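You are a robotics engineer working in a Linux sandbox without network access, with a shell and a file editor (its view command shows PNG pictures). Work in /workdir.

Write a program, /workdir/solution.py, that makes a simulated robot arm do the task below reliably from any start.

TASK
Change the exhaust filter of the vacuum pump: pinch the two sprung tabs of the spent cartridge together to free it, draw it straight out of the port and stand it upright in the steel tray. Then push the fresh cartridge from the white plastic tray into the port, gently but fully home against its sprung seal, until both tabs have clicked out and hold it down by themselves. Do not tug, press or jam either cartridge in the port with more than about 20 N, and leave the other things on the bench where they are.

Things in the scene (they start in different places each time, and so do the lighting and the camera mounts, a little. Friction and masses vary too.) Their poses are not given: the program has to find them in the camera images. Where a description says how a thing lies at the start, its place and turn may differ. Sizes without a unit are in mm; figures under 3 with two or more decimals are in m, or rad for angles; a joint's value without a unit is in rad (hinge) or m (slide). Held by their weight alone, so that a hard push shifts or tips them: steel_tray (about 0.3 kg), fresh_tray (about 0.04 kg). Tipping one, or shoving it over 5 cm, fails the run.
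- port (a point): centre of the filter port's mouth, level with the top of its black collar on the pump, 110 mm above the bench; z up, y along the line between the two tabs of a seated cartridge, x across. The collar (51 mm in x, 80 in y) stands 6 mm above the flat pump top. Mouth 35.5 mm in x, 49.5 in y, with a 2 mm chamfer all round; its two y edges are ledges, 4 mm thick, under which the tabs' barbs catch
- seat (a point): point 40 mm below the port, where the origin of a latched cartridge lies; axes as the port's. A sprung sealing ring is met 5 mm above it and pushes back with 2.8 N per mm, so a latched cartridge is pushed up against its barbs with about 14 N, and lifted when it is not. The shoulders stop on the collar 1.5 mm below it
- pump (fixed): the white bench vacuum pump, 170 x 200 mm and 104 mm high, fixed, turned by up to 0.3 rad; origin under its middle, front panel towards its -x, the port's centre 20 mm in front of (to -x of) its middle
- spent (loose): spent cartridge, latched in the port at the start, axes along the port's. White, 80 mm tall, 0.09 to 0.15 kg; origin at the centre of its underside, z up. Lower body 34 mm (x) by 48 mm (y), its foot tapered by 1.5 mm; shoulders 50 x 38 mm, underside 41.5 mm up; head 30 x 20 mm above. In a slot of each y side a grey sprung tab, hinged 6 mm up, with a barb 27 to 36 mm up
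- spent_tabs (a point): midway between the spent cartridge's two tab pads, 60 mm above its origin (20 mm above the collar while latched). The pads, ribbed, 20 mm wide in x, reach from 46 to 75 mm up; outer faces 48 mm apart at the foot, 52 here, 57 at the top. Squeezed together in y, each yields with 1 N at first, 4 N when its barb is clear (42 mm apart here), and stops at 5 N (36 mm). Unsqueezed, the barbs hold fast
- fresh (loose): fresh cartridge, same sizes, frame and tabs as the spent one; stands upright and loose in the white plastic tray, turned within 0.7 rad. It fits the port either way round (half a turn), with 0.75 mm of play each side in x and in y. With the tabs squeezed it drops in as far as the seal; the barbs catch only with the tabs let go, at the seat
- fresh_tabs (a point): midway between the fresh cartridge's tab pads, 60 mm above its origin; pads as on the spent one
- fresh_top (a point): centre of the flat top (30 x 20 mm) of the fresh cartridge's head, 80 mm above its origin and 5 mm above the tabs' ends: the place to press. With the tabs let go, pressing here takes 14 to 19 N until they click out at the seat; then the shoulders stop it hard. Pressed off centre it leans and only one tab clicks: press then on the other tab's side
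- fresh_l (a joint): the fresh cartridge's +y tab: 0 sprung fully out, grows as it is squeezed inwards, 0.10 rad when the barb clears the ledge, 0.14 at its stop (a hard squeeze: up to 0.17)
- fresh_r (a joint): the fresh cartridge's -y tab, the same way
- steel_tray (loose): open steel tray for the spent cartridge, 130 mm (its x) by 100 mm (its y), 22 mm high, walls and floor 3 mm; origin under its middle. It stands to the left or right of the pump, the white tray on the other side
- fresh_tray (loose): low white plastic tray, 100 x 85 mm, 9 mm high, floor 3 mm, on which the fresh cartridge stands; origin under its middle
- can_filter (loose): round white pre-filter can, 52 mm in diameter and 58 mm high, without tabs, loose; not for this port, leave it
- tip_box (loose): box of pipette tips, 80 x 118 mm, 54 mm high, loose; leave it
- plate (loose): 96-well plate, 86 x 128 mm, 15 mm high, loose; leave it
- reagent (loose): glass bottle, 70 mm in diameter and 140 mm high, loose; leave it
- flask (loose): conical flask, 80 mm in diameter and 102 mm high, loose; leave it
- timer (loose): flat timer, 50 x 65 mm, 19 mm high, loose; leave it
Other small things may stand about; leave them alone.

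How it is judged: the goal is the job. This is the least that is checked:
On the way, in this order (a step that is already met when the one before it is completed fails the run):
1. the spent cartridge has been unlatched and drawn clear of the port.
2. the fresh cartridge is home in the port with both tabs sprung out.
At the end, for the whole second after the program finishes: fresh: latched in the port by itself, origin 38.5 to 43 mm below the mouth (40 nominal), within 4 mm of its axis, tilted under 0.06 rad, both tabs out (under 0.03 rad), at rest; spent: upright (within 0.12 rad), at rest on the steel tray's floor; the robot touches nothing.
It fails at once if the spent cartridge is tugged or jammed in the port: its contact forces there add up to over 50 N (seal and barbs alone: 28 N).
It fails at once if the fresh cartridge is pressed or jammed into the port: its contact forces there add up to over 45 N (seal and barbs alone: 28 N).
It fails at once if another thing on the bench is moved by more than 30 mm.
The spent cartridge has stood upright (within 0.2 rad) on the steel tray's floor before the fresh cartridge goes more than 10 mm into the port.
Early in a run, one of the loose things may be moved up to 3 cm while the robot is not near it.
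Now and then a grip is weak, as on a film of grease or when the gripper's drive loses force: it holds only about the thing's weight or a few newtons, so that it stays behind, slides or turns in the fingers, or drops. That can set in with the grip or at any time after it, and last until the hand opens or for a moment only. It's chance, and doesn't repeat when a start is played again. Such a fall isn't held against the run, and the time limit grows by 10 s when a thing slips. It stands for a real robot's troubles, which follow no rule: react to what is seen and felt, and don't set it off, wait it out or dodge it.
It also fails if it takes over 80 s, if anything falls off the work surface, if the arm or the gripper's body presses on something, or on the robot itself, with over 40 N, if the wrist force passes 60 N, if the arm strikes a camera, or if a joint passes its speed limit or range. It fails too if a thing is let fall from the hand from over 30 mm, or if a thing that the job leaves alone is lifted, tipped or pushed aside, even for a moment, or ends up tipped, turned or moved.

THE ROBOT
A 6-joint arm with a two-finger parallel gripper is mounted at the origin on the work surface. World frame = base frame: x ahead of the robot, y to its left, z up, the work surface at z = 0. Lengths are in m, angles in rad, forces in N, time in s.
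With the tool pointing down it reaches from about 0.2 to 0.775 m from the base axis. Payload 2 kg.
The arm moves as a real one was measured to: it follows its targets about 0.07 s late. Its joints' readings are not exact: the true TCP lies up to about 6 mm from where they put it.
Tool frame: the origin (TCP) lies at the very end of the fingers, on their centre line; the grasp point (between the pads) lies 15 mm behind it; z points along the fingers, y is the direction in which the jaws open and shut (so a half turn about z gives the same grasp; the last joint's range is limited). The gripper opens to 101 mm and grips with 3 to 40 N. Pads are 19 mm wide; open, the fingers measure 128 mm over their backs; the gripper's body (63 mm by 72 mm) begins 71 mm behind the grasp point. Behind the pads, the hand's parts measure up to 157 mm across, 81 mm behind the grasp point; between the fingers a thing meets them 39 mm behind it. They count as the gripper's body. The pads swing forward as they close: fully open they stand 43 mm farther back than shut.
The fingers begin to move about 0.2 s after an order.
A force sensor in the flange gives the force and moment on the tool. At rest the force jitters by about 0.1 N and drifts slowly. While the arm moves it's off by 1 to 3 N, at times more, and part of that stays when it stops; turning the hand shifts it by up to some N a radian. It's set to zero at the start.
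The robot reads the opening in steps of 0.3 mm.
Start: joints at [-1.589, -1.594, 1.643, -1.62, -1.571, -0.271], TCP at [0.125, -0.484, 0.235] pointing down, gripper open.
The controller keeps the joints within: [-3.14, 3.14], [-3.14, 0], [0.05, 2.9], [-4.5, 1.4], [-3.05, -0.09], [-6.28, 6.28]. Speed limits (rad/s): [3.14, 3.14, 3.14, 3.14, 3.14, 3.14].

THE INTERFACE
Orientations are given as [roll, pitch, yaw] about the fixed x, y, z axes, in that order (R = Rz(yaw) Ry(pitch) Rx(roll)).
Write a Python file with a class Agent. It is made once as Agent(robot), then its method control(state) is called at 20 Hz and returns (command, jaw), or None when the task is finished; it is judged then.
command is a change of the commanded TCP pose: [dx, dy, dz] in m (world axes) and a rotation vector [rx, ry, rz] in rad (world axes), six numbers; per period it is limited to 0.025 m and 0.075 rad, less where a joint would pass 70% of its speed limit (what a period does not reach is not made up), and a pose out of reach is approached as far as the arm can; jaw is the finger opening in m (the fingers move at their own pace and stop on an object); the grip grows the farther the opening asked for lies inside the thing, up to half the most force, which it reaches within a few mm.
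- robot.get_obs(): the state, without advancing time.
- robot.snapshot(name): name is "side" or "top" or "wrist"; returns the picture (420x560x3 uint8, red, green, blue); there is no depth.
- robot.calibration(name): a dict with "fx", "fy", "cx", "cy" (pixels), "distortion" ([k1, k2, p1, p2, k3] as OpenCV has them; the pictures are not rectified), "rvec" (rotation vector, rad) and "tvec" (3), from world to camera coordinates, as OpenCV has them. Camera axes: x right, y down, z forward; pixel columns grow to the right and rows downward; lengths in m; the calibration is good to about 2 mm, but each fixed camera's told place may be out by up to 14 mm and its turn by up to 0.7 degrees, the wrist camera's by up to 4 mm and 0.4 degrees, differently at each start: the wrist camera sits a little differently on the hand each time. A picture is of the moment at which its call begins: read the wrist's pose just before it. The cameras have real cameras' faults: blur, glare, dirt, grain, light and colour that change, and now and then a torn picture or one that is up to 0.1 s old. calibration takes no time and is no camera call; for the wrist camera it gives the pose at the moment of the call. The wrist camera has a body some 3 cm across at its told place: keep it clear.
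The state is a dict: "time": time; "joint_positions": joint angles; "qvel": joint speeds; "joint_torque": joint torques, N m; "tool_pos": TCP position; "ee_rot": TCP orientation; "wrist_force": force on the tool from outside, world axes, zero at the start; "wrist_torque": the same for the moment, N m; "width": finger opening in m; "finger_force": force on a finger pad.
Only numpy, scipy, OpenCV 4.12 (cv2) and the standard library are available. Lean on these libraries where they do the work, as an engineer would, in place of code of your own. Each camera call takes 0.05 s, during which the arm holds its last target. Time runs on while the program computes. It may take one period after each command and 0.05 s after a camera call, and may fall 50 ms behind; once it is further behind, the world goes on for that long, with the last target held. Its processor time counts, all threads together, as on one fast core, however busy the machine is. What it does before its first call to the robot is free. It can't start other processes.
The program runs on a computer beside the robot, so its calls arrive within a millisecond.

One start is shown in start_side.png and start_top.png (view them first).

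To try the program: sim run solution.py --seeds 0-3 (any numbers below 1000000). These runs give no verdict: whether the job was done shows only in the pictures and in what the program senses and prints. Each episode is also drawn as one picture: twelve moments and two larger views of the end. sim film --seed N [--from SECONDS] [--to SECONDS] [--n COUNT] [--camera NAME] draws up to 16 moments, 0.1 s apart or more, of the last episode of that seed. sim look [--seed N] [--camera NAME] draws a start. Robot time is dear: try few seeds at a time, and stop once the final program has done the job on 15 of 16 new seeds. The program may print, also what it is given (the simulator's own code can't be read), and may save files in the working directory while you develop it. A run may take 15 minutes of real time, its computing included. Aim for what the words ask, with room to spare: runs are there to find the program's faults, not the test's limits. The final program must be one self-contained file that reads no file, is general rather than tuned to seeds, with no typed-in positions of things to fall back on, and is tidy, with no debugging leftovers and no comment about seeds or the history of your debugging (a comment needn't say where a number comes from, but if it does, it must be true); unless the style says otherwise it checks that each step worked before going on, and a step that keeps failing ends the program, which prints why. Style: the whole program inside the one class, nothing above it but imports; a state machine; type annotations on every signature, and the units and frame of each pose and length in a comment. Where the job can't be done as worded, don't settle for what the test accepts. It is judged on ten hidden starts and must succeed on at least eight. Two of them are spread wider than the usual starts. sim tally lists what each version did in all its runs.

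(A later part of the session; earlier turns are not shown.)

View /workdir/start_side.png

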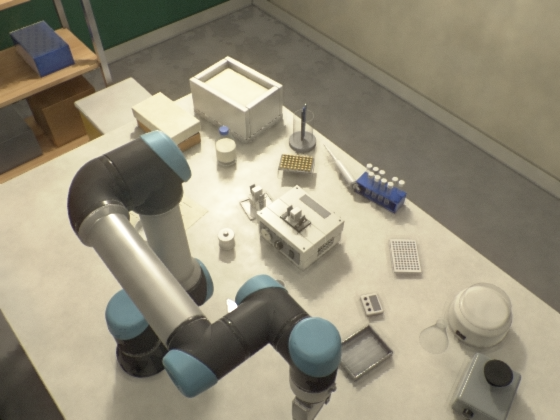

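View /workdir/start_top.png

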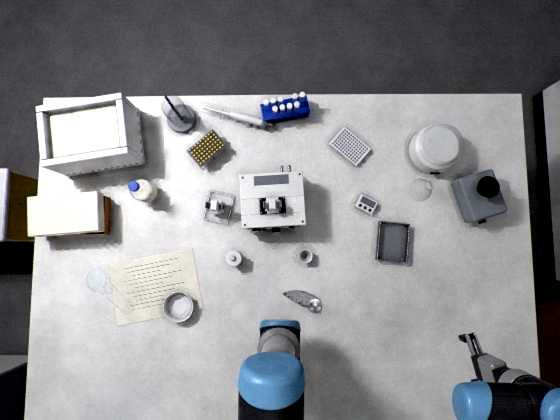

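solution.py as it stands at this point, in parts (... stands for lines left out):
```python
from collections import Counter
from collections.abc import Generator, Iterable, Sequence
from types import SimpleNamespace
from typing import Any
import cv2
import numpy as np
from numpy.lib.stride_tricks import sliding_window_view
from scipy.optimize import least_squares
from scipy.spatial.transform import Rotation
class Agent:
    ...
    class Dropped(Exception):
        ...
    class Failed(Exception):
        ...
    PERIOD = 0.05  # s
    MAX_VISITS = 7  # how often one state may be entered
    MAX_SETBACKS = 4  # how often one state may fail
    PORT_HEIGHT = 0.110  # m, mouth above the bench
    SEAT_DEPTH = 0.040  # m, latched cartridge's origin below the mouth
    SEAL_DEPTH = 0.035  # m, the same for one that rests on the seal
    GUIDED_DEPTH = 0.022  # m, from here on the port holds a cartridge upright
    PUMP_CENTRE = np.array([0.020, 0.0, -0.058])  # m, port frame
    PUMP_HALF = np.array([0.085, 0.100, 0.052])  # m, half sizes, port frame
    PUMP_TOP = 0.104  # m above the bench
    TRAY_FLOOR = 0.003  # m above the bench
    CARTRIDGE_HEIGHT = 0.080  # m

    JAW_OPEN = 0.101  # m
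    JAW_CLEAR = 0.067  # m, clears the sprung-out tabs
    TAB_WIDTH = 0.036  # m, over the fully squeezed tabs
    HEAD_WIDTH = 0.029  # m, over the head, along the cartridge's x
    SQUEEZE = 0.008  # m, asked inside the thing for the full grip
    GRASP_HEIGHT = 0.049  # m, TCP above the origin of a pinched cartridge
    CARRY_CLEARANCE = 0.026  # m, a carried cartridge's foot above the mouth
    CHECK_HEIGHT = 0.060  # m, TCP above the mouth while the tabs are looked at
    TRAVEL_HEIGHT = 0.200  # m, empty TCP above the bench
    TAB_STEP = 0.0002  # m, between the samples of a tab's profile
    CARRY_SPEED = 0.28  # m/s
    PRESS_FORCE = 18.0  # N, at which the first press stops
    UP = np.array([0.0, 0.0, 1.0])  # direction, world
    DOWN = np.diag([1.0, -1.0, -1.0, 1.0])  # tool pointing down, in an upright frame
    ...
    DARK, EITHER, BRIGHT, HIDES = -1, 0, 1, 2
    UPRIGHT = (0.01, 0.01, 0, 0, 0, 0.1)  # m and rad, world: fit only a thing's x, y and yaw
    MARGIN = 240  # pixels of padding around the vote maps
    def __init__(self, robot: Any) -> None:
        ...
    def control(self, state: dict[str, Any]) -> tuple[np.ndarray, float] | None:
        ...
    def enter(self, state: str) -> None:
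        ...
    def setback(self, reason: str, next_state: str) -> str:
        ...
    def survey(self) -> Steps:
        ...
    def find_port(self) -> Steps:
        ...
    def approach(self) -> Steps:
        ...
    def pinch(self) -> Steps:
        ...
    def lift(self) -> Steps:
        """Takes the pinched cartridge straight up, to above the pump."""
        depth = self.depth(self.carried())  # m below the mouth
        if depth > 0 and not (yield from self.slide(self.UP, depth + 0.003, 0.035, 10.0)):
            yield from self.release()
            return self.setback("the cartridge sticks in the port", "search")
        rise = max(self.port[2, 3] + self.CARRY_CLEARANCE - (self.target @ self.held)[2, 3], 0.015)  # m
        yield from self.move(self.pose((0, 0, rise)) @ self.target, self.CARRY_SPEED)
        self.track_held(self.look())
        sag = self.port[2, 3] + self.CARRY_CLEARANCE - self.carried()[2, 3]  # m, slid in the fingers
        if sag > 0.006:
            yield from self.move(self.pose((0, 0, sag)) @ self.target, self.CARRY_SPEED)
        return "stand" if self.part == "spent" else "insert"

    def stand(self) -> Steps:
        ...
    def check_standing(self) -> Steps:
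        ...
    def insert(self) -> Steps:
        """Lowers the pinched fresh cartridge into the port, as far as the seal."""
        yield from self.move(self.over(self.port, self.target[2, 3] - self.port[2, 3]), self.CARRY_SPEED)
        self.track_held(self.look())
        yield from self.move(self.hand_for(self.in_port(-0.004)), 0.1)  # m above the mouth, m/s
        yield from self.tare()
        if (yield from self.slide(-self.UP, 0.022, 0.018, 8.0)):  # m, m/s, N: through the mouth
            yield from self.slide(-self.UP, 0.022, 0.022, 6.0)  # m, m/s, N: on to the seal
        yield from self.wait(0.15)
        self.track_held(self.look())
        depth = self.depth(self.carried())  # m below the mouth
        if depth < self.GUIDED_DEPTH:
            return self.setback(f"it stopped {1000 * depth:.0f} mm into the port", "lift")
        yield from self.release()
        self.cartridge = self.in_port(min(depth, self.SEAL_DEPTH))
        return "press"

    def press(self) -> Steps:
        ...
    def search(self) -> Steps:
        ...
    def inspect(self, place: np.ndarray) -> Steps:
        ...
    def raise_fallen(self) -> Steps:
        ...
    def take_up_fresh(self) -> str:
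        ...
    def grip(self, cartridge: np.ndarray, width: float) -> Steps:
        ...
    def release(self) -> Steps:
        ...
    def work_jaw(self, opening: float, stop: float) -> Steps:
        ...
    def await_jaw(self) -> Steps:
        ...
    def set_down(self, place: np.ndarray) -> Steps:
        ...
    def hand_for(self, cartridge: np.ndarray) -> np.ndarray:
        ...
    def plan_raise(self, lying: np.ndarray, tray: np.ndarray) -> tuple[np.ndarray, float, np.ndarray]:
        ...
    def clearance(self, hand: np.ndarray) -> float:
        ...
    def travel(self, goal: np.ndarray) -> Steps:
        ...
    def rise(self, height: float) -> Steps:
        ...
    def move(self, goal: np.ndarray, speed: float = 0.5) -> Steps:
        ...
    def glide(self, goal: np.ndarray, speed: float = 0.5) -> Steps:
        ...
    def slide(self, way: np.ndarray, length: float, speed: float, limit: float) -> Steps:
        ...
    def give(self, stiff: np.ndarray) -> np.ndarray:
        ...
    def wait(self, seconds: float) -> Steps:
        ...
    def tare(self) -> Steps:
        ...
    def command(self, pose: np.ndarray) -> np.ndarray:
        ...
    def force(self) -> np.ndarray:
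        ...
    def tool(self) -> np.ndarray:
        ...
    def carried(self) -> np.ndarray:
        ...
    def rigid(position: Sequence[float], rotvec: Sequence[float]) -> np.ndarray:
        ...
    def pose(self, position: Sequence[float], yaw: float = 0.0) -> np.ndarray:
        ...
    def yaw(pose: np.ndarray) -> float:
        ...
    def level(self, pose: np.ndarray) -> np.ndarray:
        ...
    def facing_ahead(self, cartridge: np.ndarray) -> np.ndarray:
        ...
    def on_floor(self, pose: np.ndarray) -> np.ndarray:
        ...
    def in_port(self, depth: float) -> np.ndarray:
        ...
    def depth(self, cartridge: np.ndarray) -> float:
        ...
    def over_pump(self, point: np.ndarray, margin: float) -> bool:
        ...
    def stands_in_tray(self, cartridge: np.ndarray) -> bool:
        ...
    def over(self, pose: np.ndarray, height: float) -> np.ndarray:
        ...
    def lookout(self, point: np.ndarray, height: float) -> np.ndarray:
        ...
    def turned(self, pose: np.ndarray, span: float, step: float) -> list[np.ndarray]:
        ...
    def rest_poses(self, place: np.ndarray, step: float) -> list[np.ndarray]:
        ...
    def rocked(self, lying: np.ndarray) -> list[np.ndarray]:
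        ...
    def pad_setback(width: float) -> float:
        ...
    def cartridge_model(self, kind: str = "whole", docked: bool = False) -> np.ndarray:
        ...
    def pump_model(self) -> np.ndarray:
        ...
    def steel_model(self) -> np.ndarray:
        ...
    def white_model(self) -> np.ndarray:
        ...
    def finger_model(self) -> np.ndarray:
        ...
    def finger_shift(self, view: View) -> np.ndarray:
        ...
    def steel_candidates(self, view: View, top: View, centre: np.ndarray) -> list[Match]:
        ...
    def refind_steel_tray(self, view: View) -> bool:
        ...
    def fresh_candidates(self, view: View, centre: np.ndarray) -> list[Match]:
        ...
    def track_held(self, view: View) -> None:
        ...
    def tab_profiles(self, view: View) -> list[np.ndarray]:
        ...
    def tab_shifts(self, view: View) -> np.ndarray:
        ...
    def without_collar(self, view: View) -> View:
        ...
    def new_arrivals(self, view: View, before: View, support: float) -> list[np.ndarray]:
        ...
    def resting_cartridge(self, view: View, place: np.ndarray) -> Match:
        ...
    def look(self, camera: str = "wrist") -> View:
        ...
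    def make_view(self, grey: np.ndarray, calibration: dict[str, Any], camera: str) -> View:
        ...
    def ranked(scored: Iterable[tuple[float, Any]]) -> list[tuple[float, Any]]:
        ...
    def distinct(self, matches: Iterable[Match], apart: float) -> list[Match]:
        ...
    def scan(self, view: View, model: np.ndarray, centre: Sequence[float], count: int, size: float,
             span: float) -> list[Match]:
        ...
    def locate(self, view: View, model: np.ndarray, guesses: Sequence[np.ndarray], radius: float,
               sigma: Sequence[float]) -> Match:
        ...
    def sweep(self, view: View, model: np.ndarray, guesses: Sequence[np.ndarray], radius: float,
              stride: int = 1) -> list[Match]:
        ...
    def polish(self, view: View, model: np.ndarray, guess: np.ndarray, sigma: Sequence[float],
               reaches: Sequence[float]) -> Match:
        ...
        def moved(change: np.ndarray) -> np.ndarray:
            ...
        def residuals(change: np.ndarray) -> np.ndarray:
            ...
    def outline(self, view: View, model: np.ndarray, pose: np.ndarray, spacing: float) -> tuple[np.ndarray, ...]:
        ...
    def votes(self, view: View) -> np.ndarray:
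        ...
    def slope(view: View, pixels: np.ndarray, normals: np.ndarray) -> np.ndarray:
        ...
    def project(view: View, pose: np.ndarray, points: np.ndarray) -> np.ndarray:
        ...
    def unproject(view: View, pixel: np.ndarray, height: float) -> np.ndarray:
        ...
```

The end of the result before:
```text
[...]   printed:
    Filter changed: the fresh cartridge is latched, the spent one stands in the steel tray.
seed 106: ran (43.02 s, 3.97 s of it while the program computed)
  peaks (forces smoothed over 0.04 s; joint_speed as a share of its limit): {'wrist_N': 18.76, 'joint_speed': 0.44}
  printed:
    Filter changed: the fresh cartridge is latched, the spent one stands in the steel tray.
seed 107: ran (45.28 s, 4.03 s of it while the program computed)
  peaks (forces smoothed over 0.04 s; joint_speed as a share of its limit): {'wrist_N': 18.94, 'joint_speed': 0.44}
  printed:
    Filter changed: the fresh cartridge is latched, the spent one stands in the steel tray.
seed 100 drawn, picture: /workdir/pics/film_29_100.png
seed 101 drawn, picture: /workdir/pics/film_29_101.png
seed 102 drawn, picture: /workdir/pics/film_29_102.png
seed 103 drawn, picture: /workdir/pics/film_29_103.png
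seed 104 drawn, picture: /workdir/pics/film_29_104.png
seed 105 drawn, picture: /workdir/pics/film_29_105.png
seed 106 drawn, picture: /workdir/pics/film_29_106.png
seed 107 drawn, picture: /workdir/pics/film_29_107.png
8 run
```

```bash
cd /workdir; cat > dev/ends.py <<'E'
import sys,cv2,glob,numpy as np,os
o=[]
for s in sys.argv[1:]:
    im=cv2.imread(sorted(glob.glob(f'pics/film_*_{s}.png'),key=os.path.getmtime)[-1])[675:]
    a=cv2.resize(im[130:280,200:400],(400,300),interpolation=cv2.INTER_CUBIC);b=cv2.resize(im[120:320,710:1110],(600,300),interpolation=cv2.INTER_CUBIC)
    t=np.hstack([a,b]);t=np.clip(t*(245/np.percentile(t,99)),0,255).astype('uint8');cv2.putText(t,s,(4,18),0,.6,(0,0,255),2);o.append(t)
if len(o)%2:o.append(o[0]*0)
cv2.imwrite('m.png',np.vstack([np.hstack(o[i:i+2]) for i in range(0,len(o),2)]))
E
python3 dev/ends.py $(seq 100 107)
```

View /workdir/m.png

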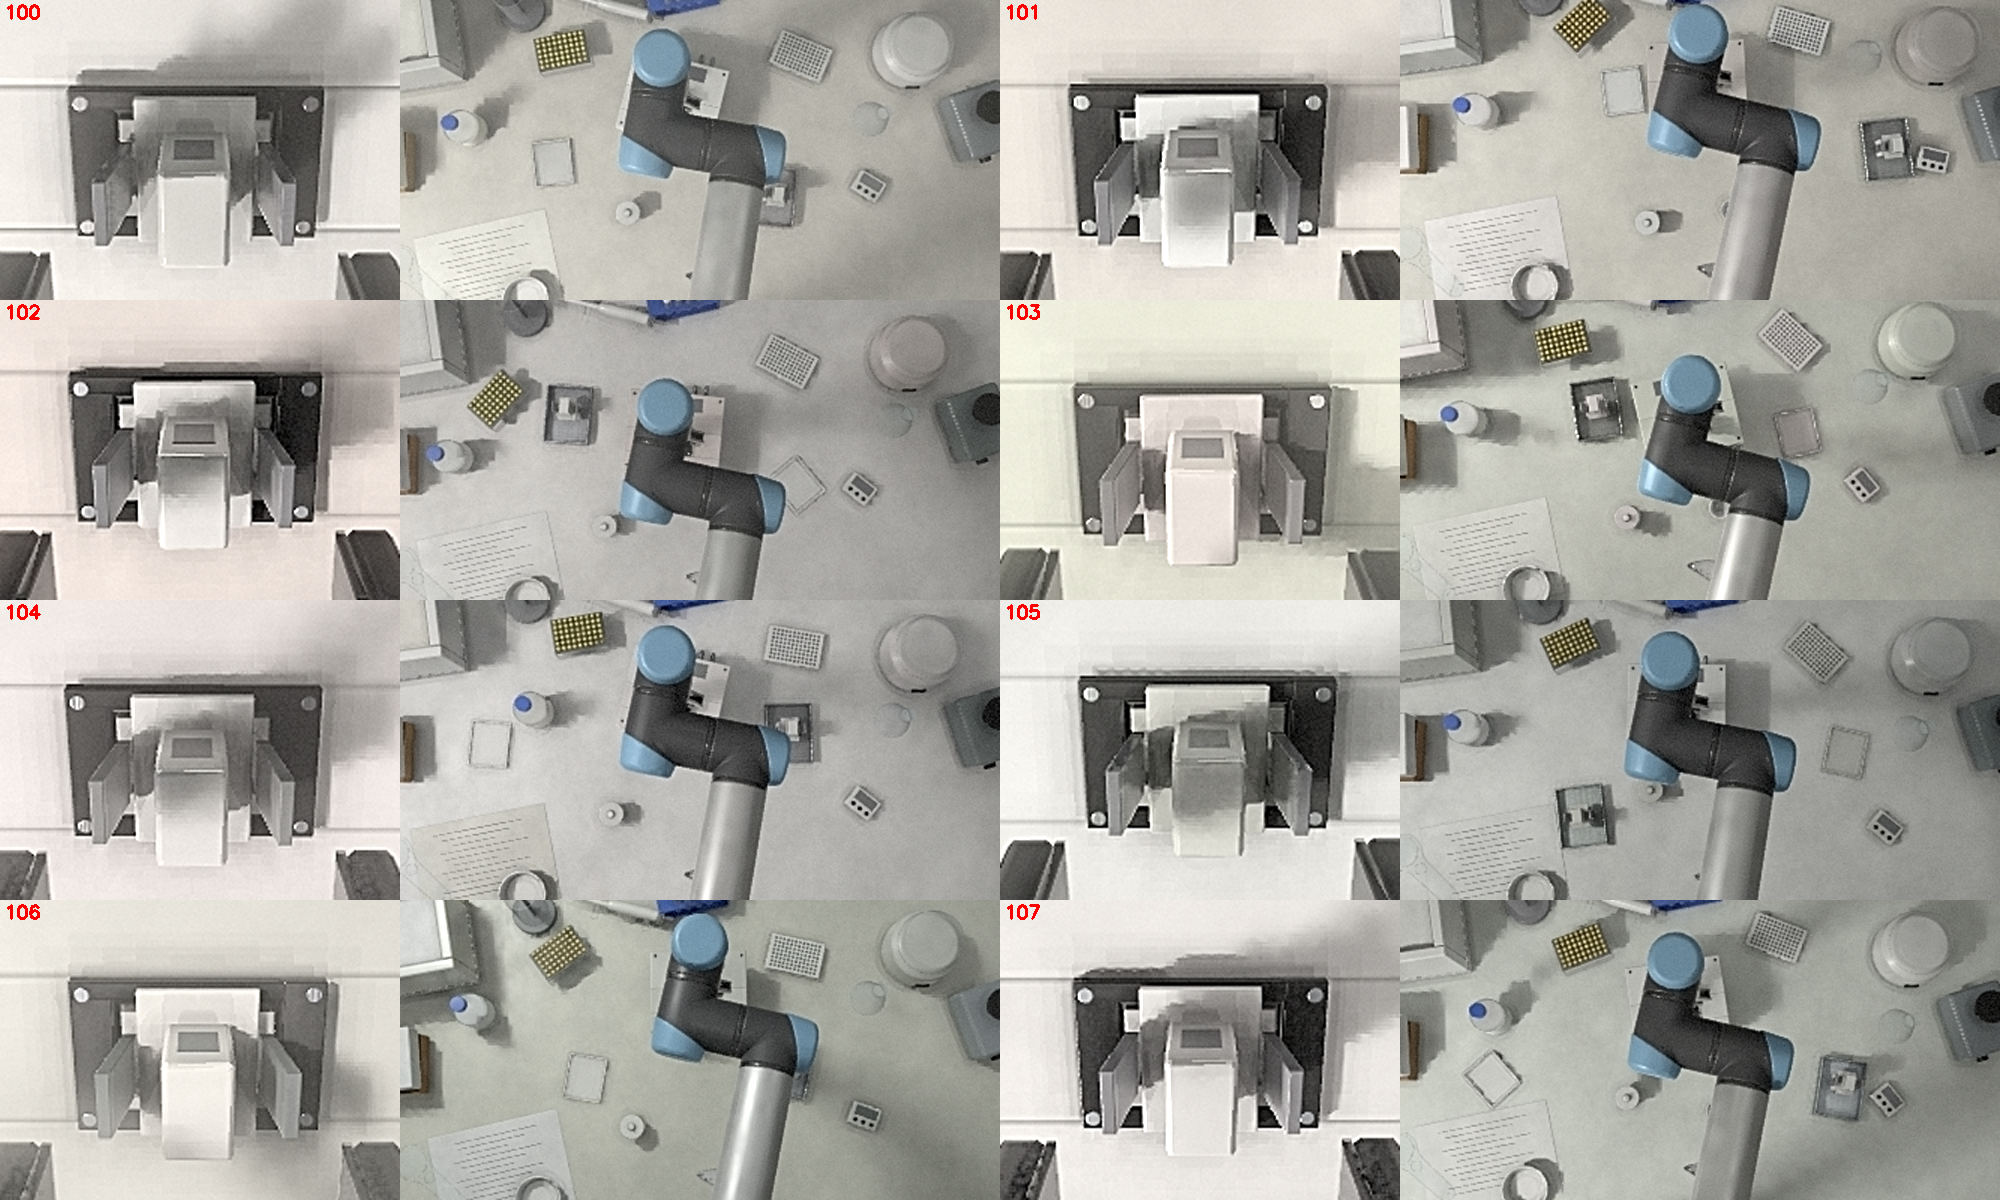

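```bash
cd /workdir; python3 - <<'E'
exec(open('dev/ed.py').read())
rep("CARRY_CLEARANCE = 0.026  # m, a carried cartridge's foot above the mouth","CARRY_CLEARANCE = 0.048  # m, a carried cartridge's foot above the mouth: passes over the bottle")
rep("self.in_port(-0.004)), 0.1)","self.in_port(-0.004)), 0.12)")
rep("to above the pump.","to the carrying height.")
save()
E
sim run solution.py --seeds 200-207 | grep -v drawn;  python3 dev/ends.py $(seq 200 207)
```

View /workdir/m.png

```text
seed 200: ran (45.11 s, 4.26 s of it while the program computed)
  peaks (forces smoothed over 0.04 s; joint_speed as a share of its limit): {'wrist_N': 20.01, 'joint_speed': 0.45}
  printed:
    Filter changed: the fresh cartridge is latched, the spent one stands in the steel tray.
seed 201: ran (44.64 s, 3.94 s of it while the program computed)
  peaks (forces smoothed over 0.04 s; joint_speed as a share of its limit): {'wrist_N': 19.61, 'joint_speed': 0.45}
  printed:
    Filter changed: the fresh cartridge is latched, the spent one stands in the steel tray.
seed 202: ran (45.0 s, 4.3 s of it while the program computed)
  peaks (forces smoothed over 0.04 s; joint_speed as a share of its limit): {'wrist_N': 18.6, 'joint_speed': 0.6}
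  printed:
    Filter changed: the fresh cartridge is latched, the spent one stands in the steel tray.
seed 203: ran (44.54 s, 4.19 s of it while the program computed)
  peaks (forces smoothed over 0.04 s; joint_speed as a share of its limit): {'wrist_N': 18.57, 'joint_speed': 0.45}
  printed:
    Filter changed: the fresh cartridge is latched, the spent one stands in the steel tray.
seed 204: ran (45.08 s, 4.22 s of it while the program computed)
  peaks (forces smoothed over 0.04 s; joint_speed as a share of its limit): {'wrist_N': 18.42, 'joint_speed': 0.45}
  printed:
    Filter changed: the fresh cartridge is latched, the spent one stands in the steel tray.
seed 205: ran (44.28 s, 4.47 s of it while the program computed)
  peaks (forces smoothed over 0.04 s; joint_speed as a share of its limit): {'wrist_N': 18.8, 'joint_speed': 0.44}
  printed:
    Filter changed: the fresh cartridge is latched, the spent one stands in the steel tray.
seed 206: ran (46.22 s, 5.57 s of it while the program computed)
  peaks (forces smoothed over 0.04 s; joint_speed as a share of its limit): {'wrist_N': 19.13, 'joint_speed': 0.44}
  printed:
    Filter changed: the fresh cartridge is latched, the spent one stands in the steel tray.
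seed 207: ran (44.65 s, 4.1 s of it while the program computed)
  peaks (forces smoothed over 0.04 s; joint_speed as a share of its limit): {'wrist_N': 18.82, 'joint_speed': 0.44}
  printed:
    Filter changed: the fresh cartridge is latched, the spent one stands in the steel tray.
8 run
```

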